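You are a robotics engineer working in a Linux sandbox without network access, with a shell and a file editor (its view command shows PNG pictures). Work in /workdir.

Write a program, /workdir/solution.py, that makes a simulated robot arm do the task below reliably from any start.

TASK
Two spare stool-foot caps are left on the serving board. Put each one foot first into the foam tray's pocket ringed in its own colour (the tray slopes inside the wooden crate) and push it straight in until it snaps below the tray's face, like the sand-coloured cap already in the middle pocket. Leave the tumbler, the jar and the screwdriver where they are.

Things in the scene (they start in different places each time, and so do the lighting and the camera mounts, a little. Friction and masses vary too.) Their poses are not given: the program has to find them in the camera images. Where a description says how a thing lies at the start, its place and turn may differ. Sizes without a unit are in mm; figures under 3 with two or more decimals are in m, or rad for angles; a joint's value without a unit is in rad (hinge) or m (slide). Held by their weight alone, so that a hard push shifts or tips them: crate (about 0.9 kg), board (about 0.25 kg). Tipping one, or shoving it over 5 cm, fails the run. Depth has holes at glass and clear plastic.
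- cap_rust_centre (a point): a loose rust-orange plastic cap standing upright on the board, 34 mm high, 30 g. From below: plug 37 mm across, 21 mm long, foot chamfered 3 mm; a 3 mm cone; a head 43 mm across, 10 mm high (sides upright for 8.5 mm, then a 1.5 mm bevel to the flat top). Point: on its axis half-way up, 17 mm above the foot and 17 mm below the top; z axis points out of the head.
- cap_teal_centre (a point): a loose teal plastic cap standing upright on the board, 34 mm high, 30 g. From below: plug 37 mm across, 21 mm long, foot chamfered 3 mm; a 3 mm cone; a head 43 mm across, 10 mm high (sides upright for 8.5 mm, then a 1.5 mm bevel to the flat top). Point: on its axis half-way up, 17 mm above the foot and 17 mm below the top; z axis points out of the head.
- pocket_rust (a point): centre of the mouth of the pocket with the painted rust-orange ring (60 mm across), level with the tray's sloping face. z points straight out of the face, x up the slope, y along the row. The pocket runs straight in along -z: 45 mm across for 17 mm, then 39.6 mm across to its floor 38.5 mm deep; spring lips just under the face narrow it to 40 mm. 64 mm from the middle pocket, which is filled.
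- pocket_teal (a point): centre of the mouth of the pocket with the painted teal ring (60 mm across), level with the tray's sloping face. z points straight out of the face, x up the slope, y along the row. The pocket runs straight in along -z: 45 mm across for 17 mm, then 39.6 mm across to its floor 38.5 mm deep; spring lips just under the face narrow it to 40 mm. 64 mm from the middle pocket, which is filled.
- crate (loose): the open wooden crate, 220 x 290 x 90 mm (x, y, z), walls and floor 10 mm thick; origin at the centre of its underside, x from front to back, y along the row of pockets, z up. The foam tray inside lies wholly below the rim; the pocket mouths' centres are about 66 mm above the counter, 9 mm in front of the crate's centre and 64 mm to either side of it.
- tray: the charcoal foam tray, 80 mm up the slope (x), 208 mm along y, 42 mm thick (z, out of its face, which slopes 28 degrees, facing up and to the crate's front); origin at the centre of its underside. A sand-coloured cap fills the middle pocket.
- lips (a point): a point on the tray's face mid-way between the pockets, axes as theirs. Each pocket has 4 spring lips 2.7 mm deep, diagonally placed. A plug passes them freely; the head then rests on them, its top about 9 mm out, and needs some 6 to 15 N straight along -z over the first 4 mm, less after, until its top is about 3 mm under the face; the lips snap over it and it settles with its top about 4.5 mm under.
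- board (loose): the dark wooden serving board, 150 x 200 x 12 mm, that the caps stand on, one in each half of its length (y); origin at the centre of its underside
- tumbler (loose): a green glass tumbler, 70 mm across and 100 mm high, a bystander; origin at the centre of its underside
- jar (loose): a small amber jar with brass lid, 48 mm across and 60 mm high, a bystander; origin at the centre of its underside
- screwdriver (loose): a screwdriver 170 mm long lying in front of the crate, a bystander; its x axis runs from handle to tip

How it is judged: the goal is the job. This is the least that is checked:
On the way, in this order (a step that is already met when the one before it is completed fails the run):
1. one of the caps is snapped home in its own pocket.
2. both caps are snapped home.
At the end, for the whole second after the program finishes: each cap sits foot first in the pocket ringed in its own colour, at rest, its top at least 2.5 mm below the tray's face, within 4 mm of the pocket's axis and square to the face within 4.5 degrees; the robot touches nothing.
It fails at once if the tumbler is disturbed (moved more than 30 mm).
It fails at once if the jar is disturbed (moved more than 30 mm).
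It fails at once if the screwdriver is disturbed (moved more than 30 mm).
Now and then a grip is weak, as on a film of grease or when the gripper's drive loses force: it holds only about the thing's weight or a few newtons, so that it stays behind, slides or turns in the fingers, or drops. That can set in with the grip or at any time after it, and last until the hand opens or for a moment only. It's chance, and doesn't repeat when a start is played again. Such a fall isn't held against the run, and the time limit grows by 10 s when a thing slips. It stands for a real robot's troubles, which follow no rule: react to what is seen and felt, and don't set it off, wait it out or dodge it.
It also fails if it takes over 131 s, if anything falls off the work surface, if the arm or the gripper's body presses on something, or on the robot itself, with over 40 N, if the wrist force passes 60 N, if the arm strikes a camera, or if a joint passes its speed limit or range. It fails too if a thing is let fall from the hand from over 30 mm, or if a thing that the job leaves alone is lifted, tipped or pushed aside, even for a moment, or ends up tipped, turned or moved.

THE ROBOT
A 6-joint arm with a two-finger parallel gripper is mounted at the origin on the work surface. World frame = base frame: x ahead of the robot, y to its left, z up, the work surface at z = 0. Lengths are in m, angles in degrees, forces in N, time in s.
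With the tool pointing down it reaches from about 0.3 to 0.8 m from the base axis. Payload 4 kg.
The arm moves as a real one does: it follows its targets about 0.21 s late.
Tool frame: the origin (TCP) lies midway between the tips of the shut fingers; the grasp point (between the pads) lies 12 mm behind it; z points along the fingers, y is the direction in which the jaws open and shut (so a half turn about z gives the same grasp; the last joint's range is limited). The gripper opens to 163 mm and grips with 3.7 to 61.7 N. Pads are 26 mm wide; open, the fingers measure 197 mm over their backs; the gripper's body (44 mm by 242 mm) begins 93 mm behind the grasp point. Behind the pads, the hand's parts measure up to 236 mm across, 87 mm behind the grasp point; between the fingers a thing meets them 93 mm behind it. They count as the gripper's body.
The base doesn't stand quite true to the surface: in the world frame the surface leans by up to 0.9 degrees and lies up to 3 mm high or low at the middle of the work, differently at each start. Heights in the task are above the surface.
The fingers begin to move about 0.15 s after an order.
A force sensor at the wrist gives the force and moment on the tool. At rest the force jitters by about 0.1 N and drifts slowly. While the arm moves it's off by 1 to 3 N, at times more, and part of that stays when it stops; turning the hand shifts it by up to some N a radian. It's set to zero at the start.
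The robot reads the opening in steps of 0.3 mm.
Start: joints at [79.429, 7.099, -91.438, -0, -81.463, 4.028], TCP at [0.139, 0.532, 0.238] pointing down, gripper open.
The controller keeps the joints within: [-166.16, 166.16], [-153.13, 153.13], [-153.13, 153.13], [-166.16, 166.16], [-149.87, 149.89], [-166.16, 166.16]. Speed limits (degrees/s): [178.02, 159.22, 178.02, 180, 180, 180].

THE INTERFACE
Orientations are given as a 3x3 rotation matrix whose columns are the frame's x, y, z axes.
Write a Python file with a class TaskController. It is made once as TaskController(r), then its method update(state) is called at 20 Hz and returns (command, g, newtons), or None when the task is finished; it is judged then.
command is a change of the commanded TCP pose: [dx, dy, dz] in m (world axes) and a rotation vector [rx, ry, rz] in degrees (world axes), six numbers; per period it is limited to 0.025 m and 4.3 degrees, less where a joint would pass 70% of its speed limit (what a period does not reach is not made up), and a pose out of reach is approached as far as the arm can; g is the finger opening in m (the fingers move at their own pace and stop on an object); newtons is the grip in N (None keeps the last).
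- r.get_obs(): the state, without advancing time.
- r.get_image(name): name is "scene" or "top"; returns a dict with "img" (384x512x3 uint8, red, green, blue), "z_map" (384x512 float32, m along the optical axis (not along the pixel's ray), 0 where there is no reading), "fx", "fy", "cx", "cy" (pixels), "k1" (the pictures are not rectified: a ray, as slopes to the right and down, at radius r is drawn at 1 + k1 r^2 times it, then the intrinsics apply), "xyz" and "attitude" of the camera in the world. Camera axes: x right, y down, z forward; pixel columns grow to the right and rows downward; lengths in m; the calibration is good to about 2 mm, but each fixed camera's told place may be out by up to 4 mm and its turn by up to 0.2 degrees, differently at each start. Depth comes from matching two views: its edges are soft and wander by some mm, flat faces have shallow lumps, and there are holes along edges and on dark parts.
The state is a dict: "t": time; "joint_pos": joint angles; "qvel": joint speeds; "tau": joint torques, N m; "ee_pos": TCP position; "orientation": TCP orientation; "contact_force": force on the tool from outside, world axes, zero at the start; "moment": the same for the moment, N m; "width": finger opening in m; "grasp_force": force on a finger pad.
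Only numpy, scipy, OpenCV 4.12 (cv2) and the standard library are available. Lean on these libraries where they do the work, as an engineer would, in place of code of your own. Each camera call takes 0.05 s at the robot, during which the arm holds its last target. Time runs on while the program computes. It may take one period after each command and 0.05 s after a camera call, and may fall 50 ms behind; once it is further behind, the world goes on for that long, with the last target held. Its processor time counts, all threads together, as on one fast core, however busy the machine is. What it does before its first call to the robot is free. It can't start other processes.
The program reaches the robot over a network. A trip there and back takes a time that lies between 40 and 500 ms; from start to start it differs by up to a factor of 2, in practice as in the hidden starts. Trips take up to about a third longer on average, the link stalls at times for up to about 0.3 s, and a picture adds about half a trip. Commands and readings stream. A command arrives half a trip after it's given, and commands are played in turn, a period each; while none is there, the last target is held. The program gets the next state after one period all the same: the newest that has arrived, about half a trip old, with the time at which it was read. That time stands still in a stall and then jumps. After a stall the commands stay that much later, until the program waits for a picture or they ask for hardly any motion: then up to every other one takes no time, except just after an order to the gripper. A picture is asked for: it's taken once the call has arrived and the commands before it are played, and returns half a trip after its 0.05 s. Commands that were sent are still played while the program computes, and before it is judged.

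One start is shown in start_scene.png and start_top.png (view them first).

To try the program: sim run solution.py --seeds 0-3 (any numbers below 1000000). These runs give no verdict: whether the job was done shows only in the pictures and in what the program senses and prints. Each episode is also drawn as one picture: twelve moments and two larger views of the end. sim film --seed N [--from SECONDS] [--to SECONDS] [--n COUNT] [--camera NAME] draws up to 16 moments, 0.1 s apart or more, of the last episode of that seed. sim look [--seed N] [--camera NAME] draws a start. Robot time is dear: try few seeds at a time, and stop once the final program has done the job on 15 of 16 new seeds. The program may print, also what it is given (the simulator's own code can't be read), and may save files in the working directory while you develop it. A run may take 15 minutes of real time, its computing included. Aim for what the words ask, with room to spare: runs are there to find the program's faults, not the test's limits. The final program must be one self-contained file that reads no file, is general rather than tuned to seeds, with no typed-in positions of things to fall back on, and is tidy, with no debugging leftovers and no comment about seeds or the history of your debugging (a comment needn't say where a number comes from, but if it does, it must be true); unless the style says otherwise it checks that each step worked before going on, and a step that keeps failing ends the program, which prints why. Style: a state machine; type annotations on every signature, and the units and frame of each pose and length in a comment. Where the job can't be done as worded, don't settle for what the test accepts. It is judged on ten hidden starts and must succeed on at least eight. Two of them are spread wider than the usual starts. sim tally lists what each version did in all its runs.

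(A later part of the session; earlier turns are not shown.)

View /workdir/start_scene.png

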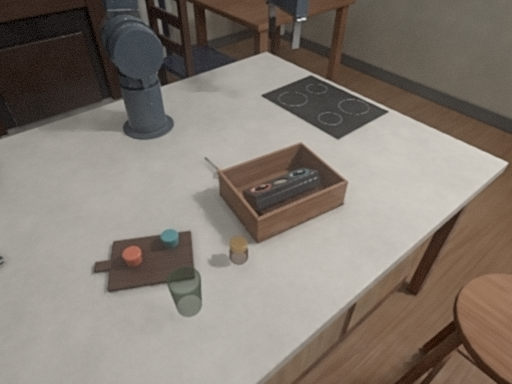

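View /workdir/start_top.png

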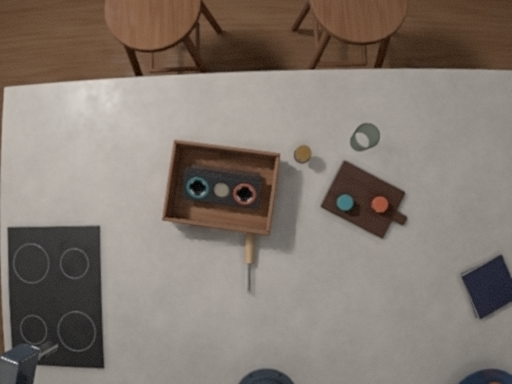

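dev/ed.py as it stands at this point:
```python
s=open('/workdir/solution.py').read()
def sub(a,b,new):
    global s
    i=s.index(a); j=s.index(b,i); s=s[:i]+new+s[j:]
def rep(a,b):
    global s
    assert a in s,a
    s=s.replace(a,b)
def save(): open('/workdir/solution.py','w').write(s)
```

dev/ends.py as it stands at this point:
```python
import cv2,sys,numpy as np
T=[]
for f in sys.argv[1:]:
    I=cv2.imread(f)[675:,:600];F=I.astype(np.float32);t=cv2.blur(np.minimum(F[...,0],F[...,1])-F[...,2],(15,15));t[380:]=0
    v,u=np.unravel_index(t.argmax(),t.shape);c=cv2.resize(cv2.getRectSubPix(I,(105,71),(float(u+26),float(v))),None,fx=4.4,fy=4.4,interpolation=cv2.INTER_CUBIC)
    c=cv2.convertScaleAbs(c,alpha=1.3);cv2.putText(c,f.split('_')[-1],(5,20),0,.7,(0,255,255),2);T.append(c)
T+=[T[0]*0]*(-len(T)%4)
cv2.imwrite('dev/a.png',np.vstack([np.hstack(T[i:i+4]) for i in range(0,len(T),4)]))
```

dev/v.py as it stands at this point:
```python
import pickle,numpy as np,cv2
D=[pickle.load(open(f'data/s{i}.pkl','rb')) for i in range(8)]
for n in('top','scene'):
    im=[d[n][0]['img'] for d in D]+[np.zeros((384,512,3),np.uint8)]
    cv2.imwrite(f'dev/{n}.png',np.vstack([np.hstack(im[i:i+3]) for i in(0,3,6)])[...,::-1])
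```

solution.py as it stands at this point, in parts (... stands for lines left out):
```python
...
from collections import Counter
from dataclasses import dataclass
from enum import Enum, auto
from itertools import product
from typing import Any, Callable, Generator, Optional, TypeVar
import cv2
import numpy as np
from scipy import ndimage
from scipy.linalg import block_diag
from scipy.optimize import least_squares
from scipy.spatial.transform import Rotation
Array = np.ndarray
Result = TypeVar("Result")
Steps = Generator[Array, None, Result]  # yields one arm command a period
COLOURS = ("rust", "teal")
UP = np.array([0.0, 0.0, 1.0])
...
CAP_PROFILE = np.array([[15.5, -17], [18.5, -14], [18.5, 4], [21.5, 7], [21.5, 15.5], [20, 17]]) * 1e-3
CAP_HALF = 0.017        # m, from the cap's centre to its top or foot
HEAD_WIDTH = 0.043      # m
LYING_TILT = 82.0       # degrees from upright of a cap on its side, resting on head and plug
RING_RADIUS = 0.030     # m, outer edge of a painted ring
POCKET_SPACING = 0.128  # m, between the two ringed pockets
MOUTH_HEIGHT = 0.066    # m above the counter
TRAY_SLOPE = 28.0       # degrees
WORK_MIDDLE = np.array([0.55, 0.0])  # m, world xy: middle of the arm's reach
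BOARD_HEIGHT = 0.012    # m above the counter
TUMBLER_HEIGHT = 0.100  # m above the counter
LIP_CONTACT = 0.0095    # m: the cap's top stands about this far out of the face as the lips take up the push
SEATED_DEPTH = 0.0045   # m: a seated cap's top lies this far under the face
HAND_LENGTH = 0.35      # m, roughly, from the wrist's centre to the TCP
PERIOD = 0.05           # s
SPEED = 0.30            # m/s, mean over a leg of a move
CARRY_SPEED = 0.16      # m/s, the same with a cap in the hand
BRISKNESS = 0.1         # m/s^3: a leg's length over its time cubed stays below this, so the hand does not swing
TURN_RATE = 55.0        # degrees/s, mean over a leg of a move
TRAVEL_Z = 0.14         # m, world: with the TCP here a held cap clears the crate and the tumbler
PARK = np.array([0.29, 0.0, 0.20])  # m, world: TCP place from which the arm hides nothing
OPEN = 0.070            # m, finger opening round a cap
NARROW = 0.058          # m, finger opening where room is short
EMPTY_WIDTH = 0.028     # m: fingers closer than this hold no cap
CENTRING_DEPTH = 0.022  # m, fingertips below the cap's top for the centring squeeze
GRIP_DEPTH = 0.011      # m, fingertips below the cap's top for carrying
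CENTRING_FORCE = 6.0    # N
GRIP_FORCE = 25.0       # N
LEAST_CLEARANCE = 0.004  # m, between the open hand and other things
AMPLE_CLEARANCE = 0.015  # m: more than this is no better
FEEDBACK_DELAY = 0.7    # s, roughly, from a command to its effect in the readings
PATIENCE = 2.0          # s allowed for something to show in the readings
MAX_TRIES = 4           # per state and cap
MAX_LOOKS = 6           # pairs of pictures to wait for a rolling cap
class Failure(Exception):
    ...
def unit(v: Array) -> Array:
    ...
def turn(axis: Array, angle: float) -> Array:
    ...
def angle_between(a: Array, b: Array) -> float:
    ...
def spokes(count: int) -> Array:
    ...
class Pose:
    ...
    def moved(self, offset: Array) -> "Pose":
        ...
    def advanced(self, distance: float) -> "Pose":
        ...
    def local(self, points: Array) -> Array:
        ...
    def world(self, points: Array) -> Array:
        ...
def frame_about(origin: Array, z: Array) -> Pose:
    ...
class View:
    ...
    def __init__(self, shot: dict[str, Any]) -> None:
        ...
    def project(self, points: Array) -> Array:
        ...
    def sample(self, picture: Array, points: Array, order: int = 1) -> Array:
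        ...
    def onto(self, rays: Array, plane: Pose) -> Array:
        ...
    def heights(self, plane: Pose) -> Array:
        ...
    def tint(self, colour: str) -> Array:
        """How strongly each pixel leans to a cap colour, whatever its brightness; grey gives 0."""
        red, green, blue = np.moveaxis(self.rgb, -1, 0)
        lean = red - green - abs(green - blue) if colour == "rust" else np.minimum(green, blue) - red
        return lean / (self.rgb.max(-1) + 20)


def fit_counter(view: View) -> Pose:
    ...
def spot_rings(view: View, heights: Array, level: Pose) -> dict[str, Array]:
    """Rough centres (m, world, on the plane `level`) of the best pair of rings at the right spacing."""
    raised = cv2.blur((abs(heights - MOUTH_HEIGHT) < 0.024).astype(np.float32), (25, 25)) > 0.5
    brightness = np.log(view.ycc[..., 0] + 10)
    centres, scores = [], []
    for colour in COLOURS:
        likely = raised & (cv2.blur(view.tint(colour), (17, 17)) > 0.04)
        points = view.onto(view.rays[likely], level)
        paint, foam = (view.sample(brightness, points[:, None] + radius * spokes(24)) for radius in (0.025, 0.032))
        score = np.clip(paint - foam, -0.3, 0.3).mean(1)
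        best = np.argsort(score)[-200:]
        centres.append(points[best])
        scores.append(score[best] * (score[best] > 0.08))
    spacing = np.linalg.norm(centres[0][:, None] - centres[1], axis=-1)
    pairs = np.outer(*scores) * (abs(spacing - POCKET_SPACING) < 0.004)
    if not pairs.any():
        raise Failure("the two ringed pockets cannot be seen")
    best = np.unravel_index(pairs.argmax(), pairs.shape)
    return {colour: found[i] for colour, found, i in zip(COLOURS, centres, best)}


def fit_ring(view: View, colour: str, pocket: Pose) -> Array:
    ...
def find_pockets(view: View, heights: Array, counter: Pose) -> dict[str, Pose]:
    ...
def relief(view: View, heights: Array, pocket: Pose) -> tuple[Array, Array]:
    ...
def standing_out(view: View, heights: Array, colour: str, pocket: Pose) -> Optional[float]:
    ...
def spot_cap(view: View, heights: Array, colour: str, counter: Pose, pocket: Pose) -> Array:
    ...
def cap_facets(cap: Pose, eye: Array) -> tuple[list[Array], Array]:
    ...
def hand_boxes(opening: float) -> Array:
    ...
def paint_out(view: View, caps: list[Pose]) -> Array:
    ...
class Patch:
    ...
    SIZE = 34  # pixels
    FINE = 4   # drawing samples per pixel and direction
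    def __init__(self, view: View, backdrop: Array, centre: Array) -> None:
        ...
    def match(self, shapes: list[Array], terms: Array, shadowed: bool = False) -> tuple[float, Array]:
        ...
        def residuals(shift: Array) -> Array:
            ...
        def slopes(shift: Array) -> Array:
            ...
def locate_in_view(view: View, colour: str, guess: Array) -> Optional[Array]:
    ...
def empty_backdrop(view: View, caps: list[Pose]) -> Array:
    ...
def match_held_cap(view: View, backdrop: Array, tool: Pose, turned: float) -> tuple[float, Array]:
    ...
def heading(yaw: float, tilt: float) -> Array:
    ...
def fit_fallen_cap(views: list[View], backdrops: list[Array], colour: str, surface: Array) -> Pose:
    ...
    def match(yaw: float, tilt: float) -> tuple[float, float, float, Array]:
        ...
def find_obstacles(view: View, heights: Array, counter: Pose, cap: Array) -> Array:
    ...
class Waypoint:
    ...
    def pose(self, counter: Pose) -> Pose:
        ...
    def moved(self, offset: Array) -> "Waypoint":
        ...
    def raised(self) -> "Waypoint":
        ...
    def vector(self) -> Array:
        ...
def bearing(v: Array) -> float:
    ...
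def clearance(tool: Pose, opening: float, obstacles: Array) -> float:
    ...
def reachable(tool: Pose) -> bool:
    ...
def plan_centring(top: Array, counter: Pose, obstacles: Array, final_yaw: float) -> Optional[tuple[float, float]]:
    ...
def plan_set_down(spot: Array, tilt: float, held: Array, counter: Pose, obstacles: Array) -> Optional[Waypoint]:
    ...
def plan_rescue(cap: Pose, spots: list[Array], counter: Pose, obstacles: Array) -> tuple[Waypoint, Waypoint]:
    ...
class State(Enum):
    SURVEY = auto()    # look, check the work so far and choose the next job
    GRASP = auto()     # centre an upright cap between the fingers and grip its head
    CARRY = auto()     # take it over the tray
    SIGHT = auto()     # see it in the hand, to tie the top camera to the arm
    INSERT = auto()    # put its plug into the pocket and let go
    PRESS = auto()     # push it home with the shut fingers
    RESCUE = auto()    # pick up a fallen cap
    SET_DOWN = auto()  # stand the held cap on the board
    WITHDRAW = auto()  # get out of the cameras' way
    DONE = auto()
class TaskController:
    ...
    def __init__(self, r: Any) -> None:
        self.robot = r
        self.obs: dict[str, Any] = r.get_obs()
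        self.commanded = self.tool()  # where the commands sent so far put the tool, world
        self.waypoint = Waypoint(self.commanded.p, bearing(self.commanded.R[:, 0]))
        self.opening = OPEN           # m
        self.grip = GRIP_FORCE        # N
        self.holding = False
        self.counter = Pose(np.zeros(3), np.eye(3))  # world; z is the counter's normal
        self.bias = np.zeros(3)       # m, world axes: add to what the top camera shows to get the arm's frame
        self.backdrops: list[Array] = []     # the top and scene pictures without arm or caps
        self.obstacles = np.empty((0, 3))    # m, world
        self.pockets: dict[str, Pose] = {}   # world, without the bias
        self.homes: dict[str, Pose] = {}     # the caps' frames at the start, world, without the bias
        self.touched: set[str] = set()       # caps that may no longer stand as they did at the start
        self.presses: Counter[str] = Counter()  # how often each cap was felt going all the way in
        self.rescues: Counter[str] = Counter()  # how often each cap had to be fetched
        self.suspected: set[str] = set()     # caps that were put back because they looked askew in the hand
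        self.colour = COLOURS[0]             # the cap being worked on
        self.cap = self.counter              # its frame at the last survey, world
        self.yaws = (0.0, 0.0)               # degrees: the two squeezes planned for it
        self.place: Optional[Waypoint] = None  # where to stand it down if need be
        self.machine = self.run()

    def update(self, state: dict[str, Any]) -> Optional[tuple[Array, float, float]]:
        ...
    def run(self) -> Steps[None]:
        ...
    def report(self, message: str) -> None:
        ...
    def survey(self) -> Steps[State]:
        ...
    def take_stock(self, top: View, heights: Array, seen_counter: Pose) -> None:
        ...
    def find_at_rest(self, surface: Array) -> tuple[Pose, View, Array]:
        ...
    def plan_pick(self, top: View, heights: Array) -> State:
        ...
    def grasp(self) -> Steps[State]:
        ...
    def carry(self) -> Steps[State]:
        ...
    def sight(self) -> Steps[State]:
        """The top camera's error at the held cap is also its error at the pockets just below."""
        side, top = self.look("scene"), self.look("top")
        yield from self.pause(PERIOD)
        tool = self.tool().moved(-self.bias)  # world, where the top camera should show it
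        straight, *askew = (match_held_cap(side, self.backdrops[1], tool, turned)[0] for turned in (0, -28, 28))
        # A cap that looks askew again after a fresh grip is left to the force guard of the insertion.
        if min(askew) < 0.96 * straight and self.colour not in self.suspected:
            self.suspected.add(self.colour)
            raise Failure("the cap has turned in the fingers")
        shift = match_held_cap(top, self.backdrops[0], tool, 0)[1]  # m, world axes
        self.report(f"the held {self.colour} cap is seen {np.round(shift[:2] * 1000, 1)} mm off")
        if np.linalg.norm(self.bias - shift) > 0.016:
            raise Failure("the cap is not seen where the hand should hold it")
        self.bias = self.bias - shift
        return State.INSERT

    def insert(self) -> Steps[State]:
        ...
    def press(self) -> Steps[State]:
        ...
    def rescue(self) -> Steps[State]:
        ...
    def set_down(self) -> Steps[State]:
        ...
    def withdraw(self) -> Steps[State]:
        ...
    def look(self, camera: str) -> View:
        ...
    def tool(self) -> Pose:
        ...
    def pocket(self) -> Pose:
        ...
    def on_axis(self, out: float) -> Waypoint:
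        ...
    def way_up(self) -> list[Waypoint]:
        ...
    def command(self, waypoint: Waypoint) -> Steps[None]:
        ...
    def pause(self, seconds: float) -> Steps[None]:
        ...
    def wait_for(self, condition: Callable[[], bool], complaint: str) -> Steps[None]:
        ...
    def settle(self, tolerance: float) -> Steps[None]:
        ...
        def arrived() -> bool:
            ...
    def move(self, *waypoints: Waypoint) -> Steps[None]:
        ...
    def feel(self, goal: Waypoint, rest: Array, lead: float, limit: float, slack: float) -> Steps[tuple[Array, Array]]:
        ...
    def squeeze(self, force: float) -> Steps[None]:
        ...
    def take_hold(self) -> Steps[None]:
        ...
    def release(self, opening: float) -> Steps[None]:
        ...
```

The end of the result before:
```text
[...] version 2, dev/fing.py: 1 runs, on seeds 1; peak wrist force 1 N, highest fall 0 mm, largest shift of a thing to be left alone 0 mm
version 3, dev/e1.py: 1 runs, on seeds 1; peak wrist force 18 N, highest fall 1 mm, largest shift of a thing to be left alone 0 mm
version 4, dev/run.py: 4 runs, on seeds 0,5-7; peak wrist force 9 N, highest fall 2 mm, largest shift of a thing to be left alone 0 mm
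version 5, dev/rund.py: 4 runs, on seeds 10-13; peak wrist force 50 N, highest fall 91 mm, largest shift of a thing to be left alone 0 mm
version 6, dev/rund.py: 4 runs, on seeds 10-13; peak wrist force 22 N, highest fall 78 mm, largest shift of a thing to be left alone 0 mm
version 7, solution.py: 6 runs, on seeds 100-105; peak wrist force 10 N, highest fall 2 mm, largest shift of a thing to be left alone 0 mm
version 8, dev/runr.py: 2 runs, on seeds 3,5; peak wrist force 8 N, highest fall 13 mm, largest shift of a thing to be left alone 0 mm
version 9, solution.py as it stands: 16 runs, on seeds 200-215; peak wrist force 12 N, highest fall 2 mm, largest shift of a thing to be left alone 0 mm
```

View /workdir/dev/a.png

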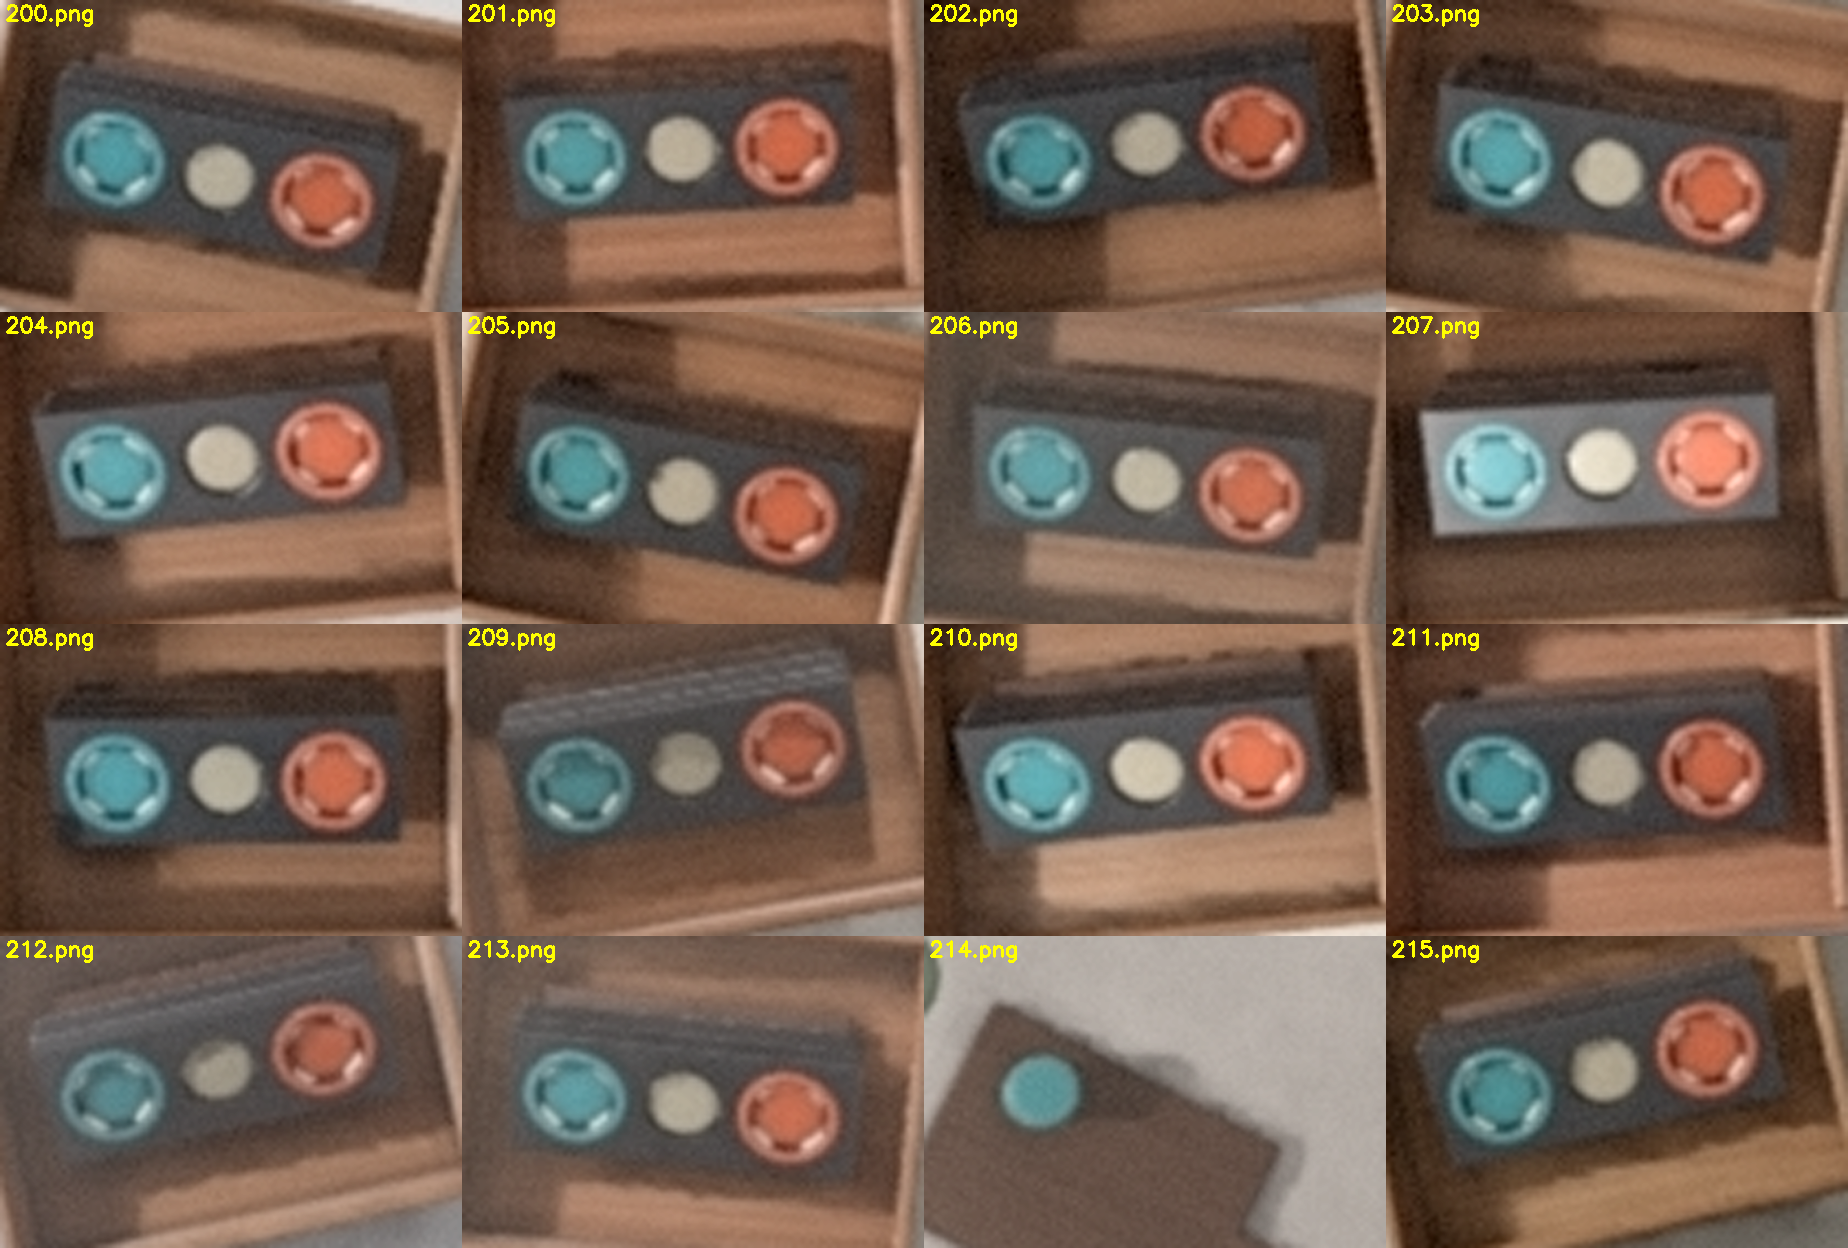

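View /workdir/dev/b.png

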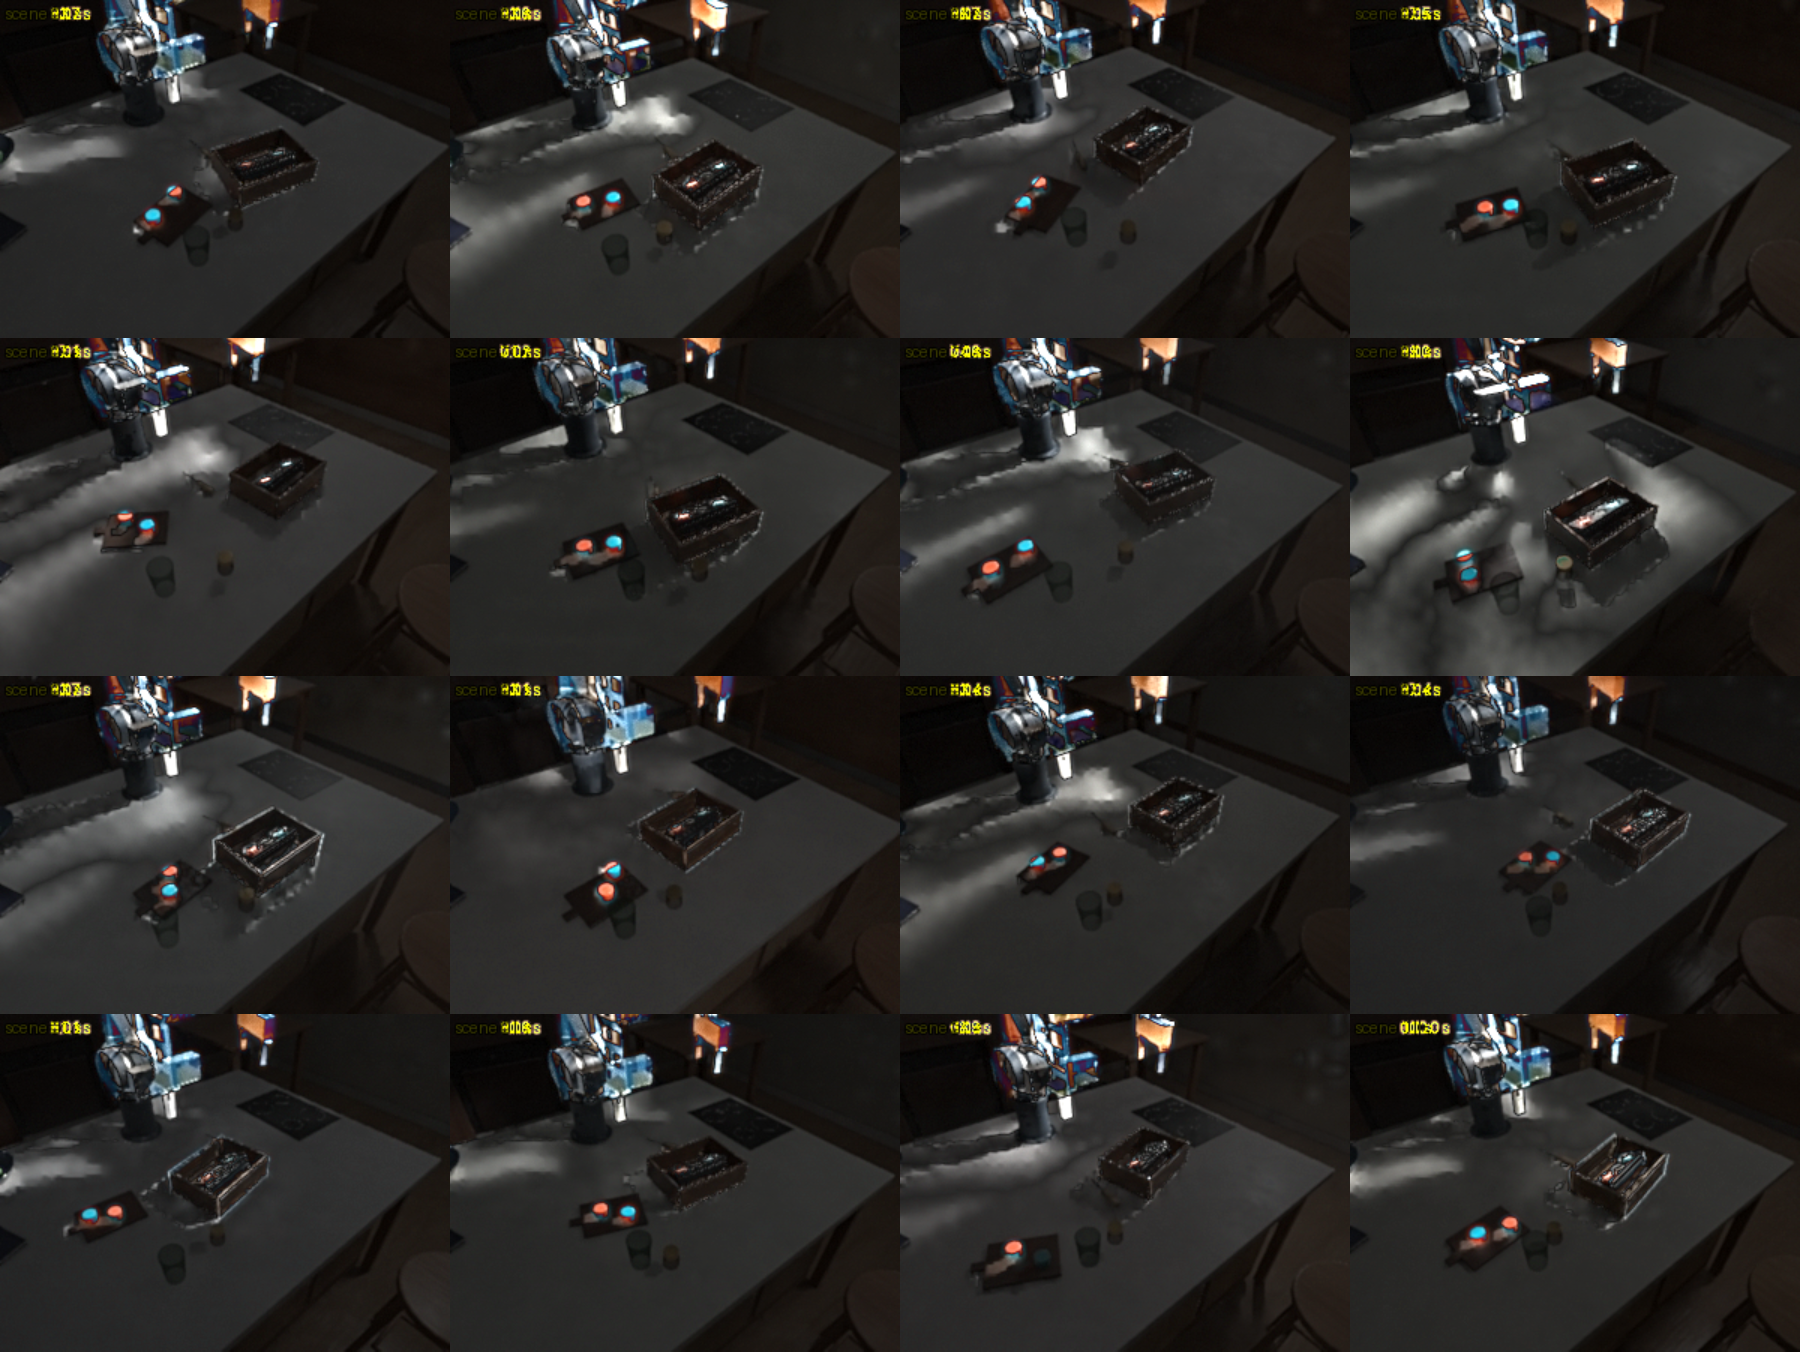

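```bash
cd /workdir; cp solution.py dev/sol_v9.py; sim look --seed 214 --camera top; f=$(ls -t pics/* | head -1); cp $f dev/l214.png; python3 - <<'E'
import cv2,numpy as np
I=cv2.imread('/workdir/dev/l214.png');print(I.shape,np.median(I[I.shape[0]//2:].reshape(-1,3),0))
cv2.imwrite('/workdir/dev/a.png',cv2.resize(I,(1536,1152),interpolation=cv2.INTER_CUBIC))
E
```

View /workdir/dev/a.png

```text
picture: /workdir/pics/look_1.png
(384, 512, 3) [122. 126. 132.]
```

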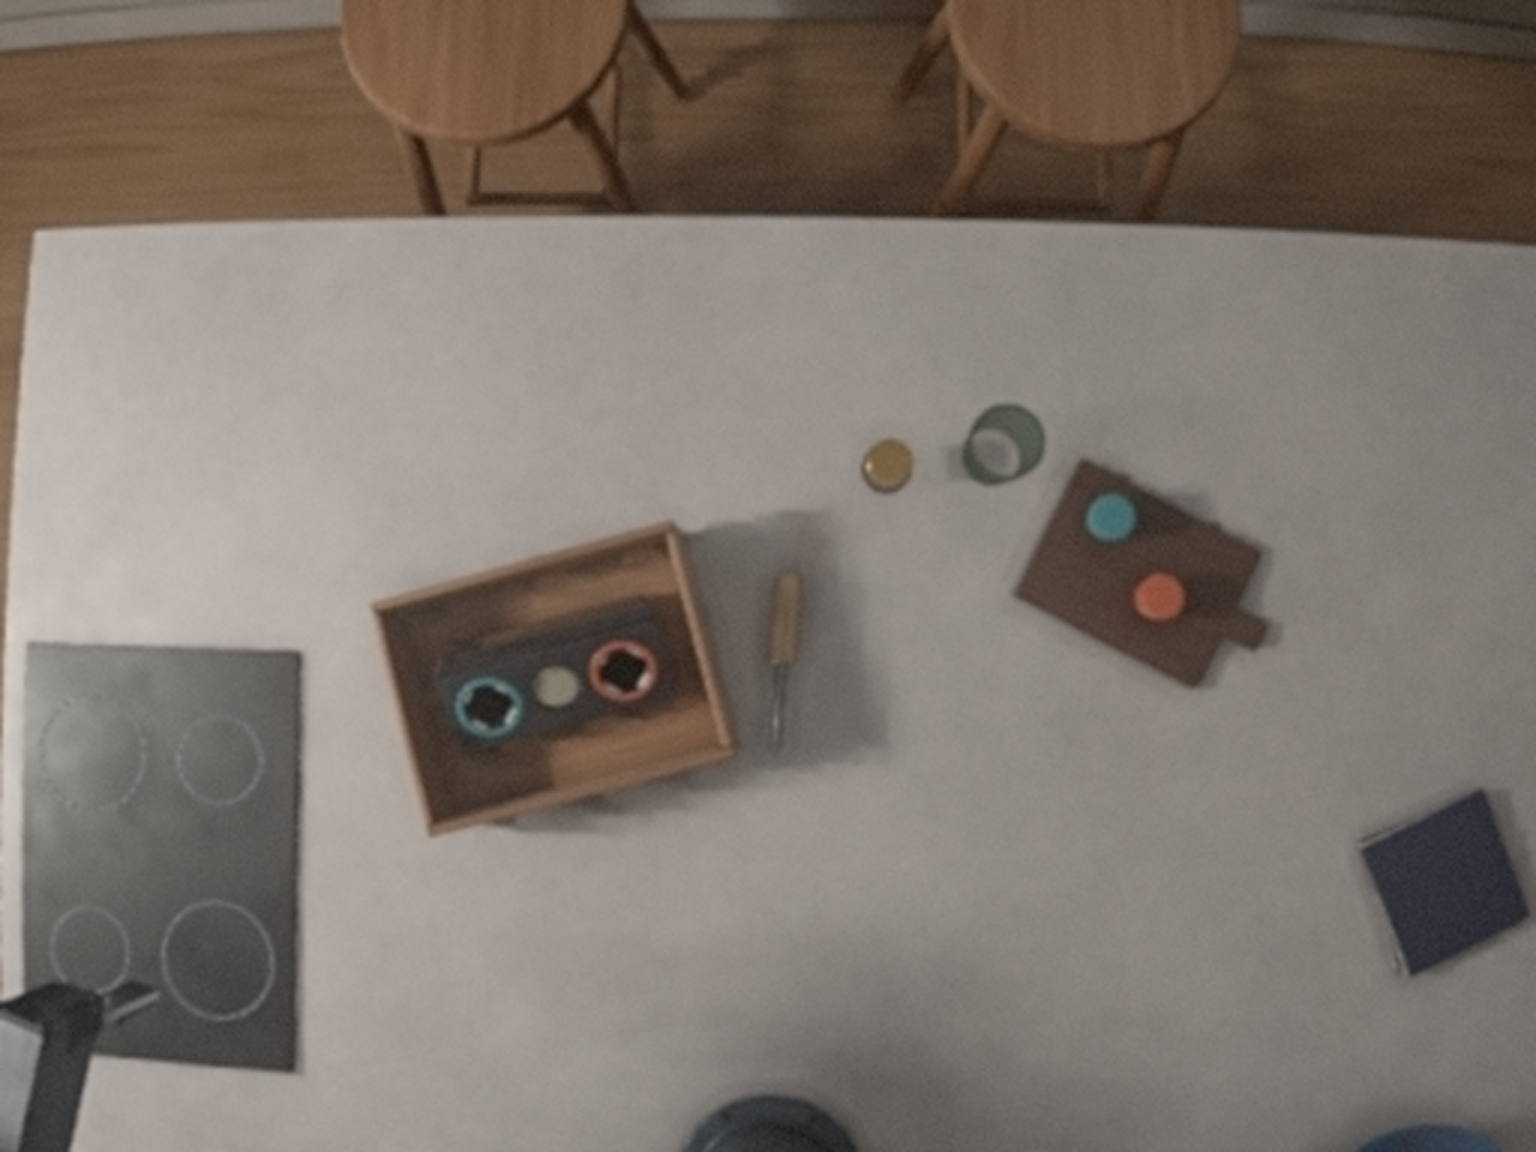

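```bash
cd /workdir/dev; python3 - <<'E'
from ed import *
rep('''        red, green, blue = np.moveaxis(self.rgb, -1, 0)
''','''        white = np.median(self.rgb[::4, ::4][abs(self.points[::4, ::4, 2]) < 0.02], axis=0)  # the grey counter
        red, green, blue = np.moveaxis(self.rgb * white.mean() / white, -1, 0)
''')
rep('whatever its brightness; grey gives 0','whatever the lighting; grey gives 0')
rep('(17, 17)) > 0.04)','(17, 17)) > 0.025)')
rep('score[best] > 0.08','score[best] > 0.05')
save()
E
cd ..; cat > dev/t8.py <<'E'
import pickle,sys,glob,cv2,numpy as np
sys.path.insert(0,'.')
import solution as N, sol_v9 as O
shots=[pickle.load(open(f'data/s{i}.pkl','rb'))['top'][0] for i in range(8)]
d=dict(shots[0],img=cv2.imread('dev/l214.png')[...,::-1])
for M in(O,N):
    v=M.View(d);print('214 ring tint',cv2.blur(v.tint('teal'),(17,17))[235,163],cv2.blur(v.tint('rust'),(17,17))[223,207],'caps',cv2.blur(v.tint('teal'),(7,7))[172,370],cv2.blur(v.tint('rust'),(7,7))[198,386])
for f in glob.glob('data/r_*')+glob.glob('data/old/r_*'):
    if 'old/r_490292' in f: continue
    L=[x[4] for x in pickle.load(open(f,'rb'))[0] if x[0]=='survey' and x[2]=='top'];shots+=L[::3]+L[-1:]
def see(M,d):
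    try:
        v=M.View(d);c=M.fit_counter(v);h=v.heights(c);c0=M.Pose(c.p*[1,1,0],c.R);P=M.find_pockets(v,h,c0);o=[p.p for p in P.values()]
        for k in M.COLOURS:
            s=M.standing_out(v,h,k,P[k]);o.append(M.spot_cap(v,h,k,c0,P[k]) if s is None else [0,0,s])
        return np.array(o)
    except M.Failure as e: return np.full((4,3),9. if 'ring' in str(e) else 5.)
ref=[see(O,d) for d in shots];print(len(ref),'ref failures',sum(r[0,0]>4 for r in ref))
for nm,g,hz in(('plain',[1,1,1],0),('warm',[1.05,1,.96],0),('cool',[.95,1,1.04],0),('green',[.98,1.04,.98],0),('pink',[1.02,.96,1.02],0),('warm haze',[1.05,1,.96],18),('cool haze',[.95,1,1.04],18),('dim',[.6]*3,0)):
    o=[]
    for M in(O,N):
        e=np.array([abs(see(M,dict(d,img=((d['img']*(1-hz/140)+hz)*g).clip(0,255).round().astype(np.uint8)))-r).max() for d,r in zip(shots,ref)]);o.append('ring %d cap %d other %d max %.1fmm'%((e>7).sum(),((e>3)&(e<7)).sum(),((e>.004)&(e<3)).sum(),e[e<.004].max(initial=0)*1e3))
    print(nm,'| old',o[0],'| new',o[1])
E
OMP_NUM_THREADS=1 python3 dev/t8.py
```

```text
214 ring tint 0.03461069 0.12689011 caps 0.32101536 0.27421284
214 ring tint 0.08188444 0.113186054 caps 0.3440606 0.251129
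50 ref failures 0
plain | old ring 0 cap 0 other 0 max 0.0mm | new ring 0 cap 0 other 0 max 0.6mm
warm | old ring 12 cap 0 other 0 max 0.8mm | new ring 0 cap 0 other 0 max 0.6mm
cool | old ring 0 cap 0 other 0 max 0.6mm | new ring 0 cap 0 other 0 max 0.6mm
green | old ring 0 cap 0 other 0 max 0.8mm | new ring 0 cap 0 other 0 max 0.5mm
pink | old ring 7 cap 0 other 0 max 0.7mm | new ring 0 cap 0 other 0 max 0.6mm
warm haze | old ring 15 cap 0 other 0 max 1.0mm | new ring 0 cap 0 other 0 max 0.4mm
cool haze | old ring 0 cap 0 other 0 max 0.6mm | new ring 0 cap 0 other 0 max 0.6mm
dim | old ring 0 cap 0 other 0 max 0.6mm | new ring 0 cap 0 other 0 max 0.5mm
```

```bash
cd /workdir; sim film --seed 215 --from 49.6 --to 77.6 --n 2 --camera scene; python3 - <<'E'
import cv2,glob,os
I=cv2.imread(max(glob.glob('pics/*'),key=os.path.getmtime));print(I.shape);k=1900/I.shape[1]
cv2.imwrite('dev/a.png',cv2.resize(I,None,fx=k,fy=k,interpolation=cv2.INTER_CUBIC))
E
```

View /workdir/dev/a.png

```text
picture: /workdir/pics/part_0_215.png
(450, 1200, 3)
```

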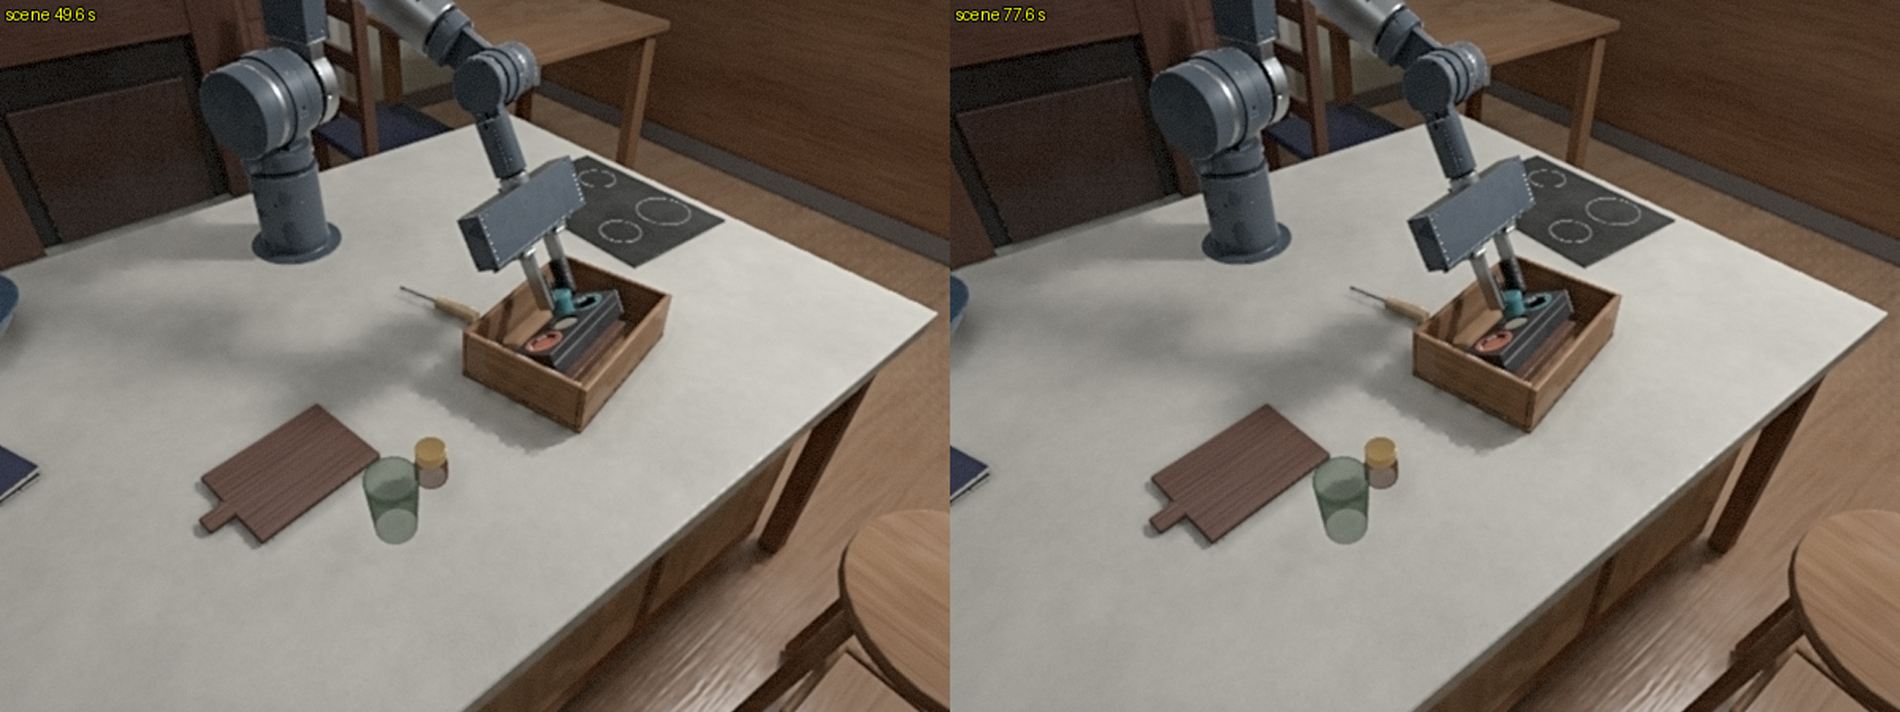

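```bash
cd /workdir/dev; python3 - <<'E'
from ed import *
rep('self.suspected: set[str] = set()     # caps that were put back because they looked askew in the hand','self.put_back = False                # whether a cap was put back for looking askew in the hand')
rep('# A cap that looks askew again after a fresh grip is left to the force guard of the insertion.','# This view can mislead, so it is heeded once; after that the insertion\'s force guard decides.')
rep('0.96 * straight and self.colour not in self.suspected','0.95 * straight and not self.put_back')
rep('self.suspected.add(self.colour)','self.put_back = True')
save()
E
cd ..; sim run solution.py --seeds 214,300-307 | grep -v drawn | tee dev/f1.txt | grep -E "^seed|peaks|failed|giving|home|fetch|Error"
```

```text
seed 214: ran (66.72 s, 0.57 s of it while the program computed)
  peaks (forces smoothed over 0.04 s; joint_speed as a share of its limit): {'wrist_N': 9.83, 'joint_speed': 0.43}
      64.5 s  both caps are home
seed 300: ran (66.48 s, 0.54 s of it while the program computed)
  peaks (forces smoothed over 0.04 s; joint_speed as a share of its limit): {'wrist_N': 10.21, 'joint_speed': 0.57}
      64.2 s  both caps are home
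seed 301: ran (67.48 s, 0.67 s of it while the program computed)
  peaks (forces smoothed over 0.04 s; joint_speed as a share of its limit): {'wrist_N': 9.25, 'joint_speed': 0.43}
      65.2 s  both caps are home
seed 302: ran (74.81 s, 0.56 s of it while the program computed)
  peaks (forces smoothed over 0.04 s; joint_speed as a share of its limit): {'wrist_N': 6.28, 'joint_speed': 0.43}
      72.5 s  both caps are home
seed 303: ran (69.63 s, 0.55 s of it while the program computed)
  peaks (forces smoothed over 0.04 s; joint_speed as a share of its limit): {'wrist_N': 8.99, 'joint_speed': 0.43}
      67.3 s  both caps are home
seed 304: ran (77.34 s, 0.95 s of it while the program computed)
  peaks (forces smoothed over 0.04 s; joint_speed as a share of its limit): {'wrist_N': 6.7, 'joint_speed': 0.54}
      41.2 s  CARRY failed: the cap slipped out of the fingers
      75.3 s  both caps are home
seed 305: ran (65.88 s, 0.51 s of it while the program computed)
  peaks (forces smoothed over 0.04 s; joint_speed as a share of its limit): {'wrist_N': 9.18, 'joint_speed': 0.43}
      63.8 s  both caps are home
seed 306: ran (61.63 s, 0.65 s of it while the program computed)
  peaks (forces smoothed over 0.04 s; joint_speed as a share of its limit): {'wrist_N': 9.32, 'joint_speed': 0.44}
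      59.6 s  both caps are home
seed 307: ran (77.53 s, 0.47 s of it while the program computed)
  peaks (forces smoothed over 0.04 s; joint_speed as a share of its limit): {'wrist_N': 8.81, 'joint_speed': 0.43}
      75.1 s  both caps are home
```

```bash
cd /workdir; sim run solution.py --seeds 308-315 | grep -v drawn | tee dev/f2.txt | grep -E "^seed|peaks|failed|giving|home|fetch|Error"; python3 dev/ends.py $(ls pics/film_*_3[01][0-9].png | sort -t_ -k3); grep -c pushed dev/f1.txt dev/f2.txt; cat dev/f[12].txt | grep -oP "top is seen \K[0-9.]+" | sort -n | sed -n '1p;$p'; cat dev/f[12].txt | grep -oP "cap \K[0-9.]+(?= mm under)" | sort -n | tr '\n' ' '; sim tally | tail -2; grep -niE "seed|debug|pickle|open\(" solution.py
```

View /workdir/dev/a.png

```text
seed 308: ran (71.89 s, 0.56 s of it while the program computed)
  peaks (forces smoothed over 0.04 s; joint_speed as a share of its limit): {'wrist_N': 8.17, 'joint_speed': 0.65}
      69.7 s  both caps are home
seed 309: ran (64.41 s, 0.57 s of it while the program computed)
  peaks (forces smoothed over 0.04 s; joint_speed as a share of its limit): {'wrist_N': 8.41, 'joint_speed': 0.43}
      62.4 s  both caps are home
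seed 310: ran (70.21 s, 0.53 s of it while the program computed)
  peaks (forces smoothed over 0.04 s; joint_speed as a share of its limit): {'wrist_N': 8.77, 'joint_speed': 0.49}
      67.9 s  both caps are home
seed 311: ran (63.72 s, 0.55 s of it while the program computed)
  peaks (forces smoothed over 0.04 s; joint_speed as a share of its limit): {'wrist_N': 9.55, 'joint_speed': 0.43}
      61.7 s  both caps are home
seed 312: ran (76.71 s, 0.97 s of it while the program computed)
  peaks (forces smoothed over 0.04 s; joint_speed as a share of its limit): {'wrist_N': 8.88, 'joint_speed': 0.6}
      11.6 s  CARRY failed: the cap slipped out of the fingers
      74.7 s  both caps are home
seed 313: ran (71.32 s, 0.51 s of it while the program computed)
  peaks (forces smoothed over 0.04 s; joint_speed as a share of its limit): {'wrist_N': 8.04, 'joint_speed': 0.61}
      69.1 s  both caps are home
seed 314: ran (64.6 s, 0.62 s of it while the program computed)
  peaks (forces smoothed over 0.04 s; joint_speed as a share of its limit): {'wrist_N': 9.87, 'joint_speed': 0.5}
      62.5 s  both caps are home
seed 315: ran (68.48 s, 0.53 s of it while the program computed)
  peaks (forces smoothed over 0.04 s; joint_speed as a share of its limit): {'wrist_N': 6.42, 'joint_speed': 0.43}
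      66.2 s  both caps are home
dev/f1.txt:18
dev/f2.txt:16
2.1
7.4
3.6 3.9 3.9 4.0 4.0 4.0 4.0 4.0 4.0 4.0 4.0 4.0 4.0 4.0 4.0 4.0 4.0 4.0 4.0 4.0 4.0 4.0 4.0 4.0 4.1 4.1 4.1 4.1 4.1 4.2 4.2 4.2 4.2 4.2 version 9, solution.py: 16 runs, on seeds 200-215; peak wrist force 12 N, highest fall 2 mm, largest shift of a thing to be left alone 0 mm
version 10, solution.py as it stands: 17 runs, on seeds 214,300-315; peak wrist force 10 N, highest fall 3 mm, largest shift of a thing to be left alone 0 mm
```

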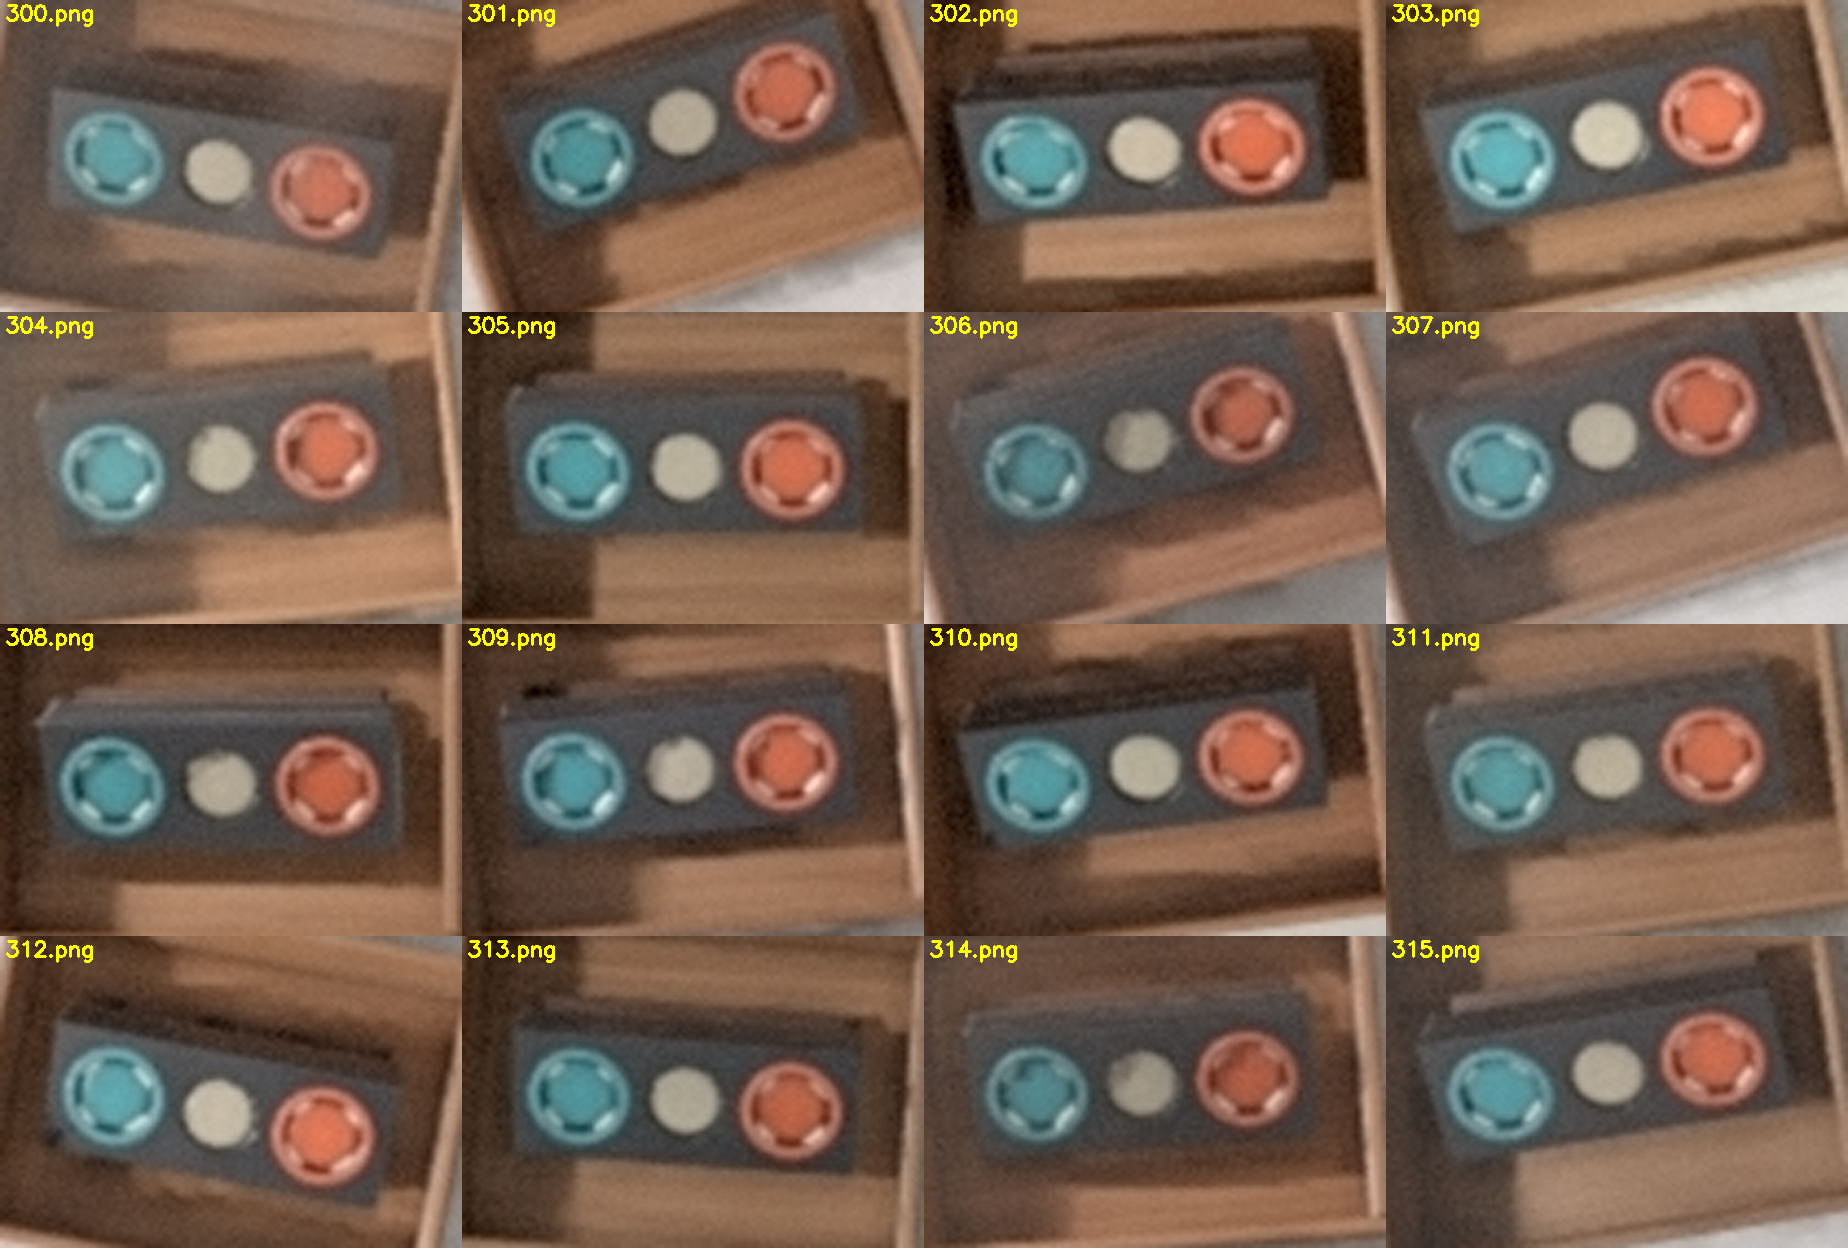

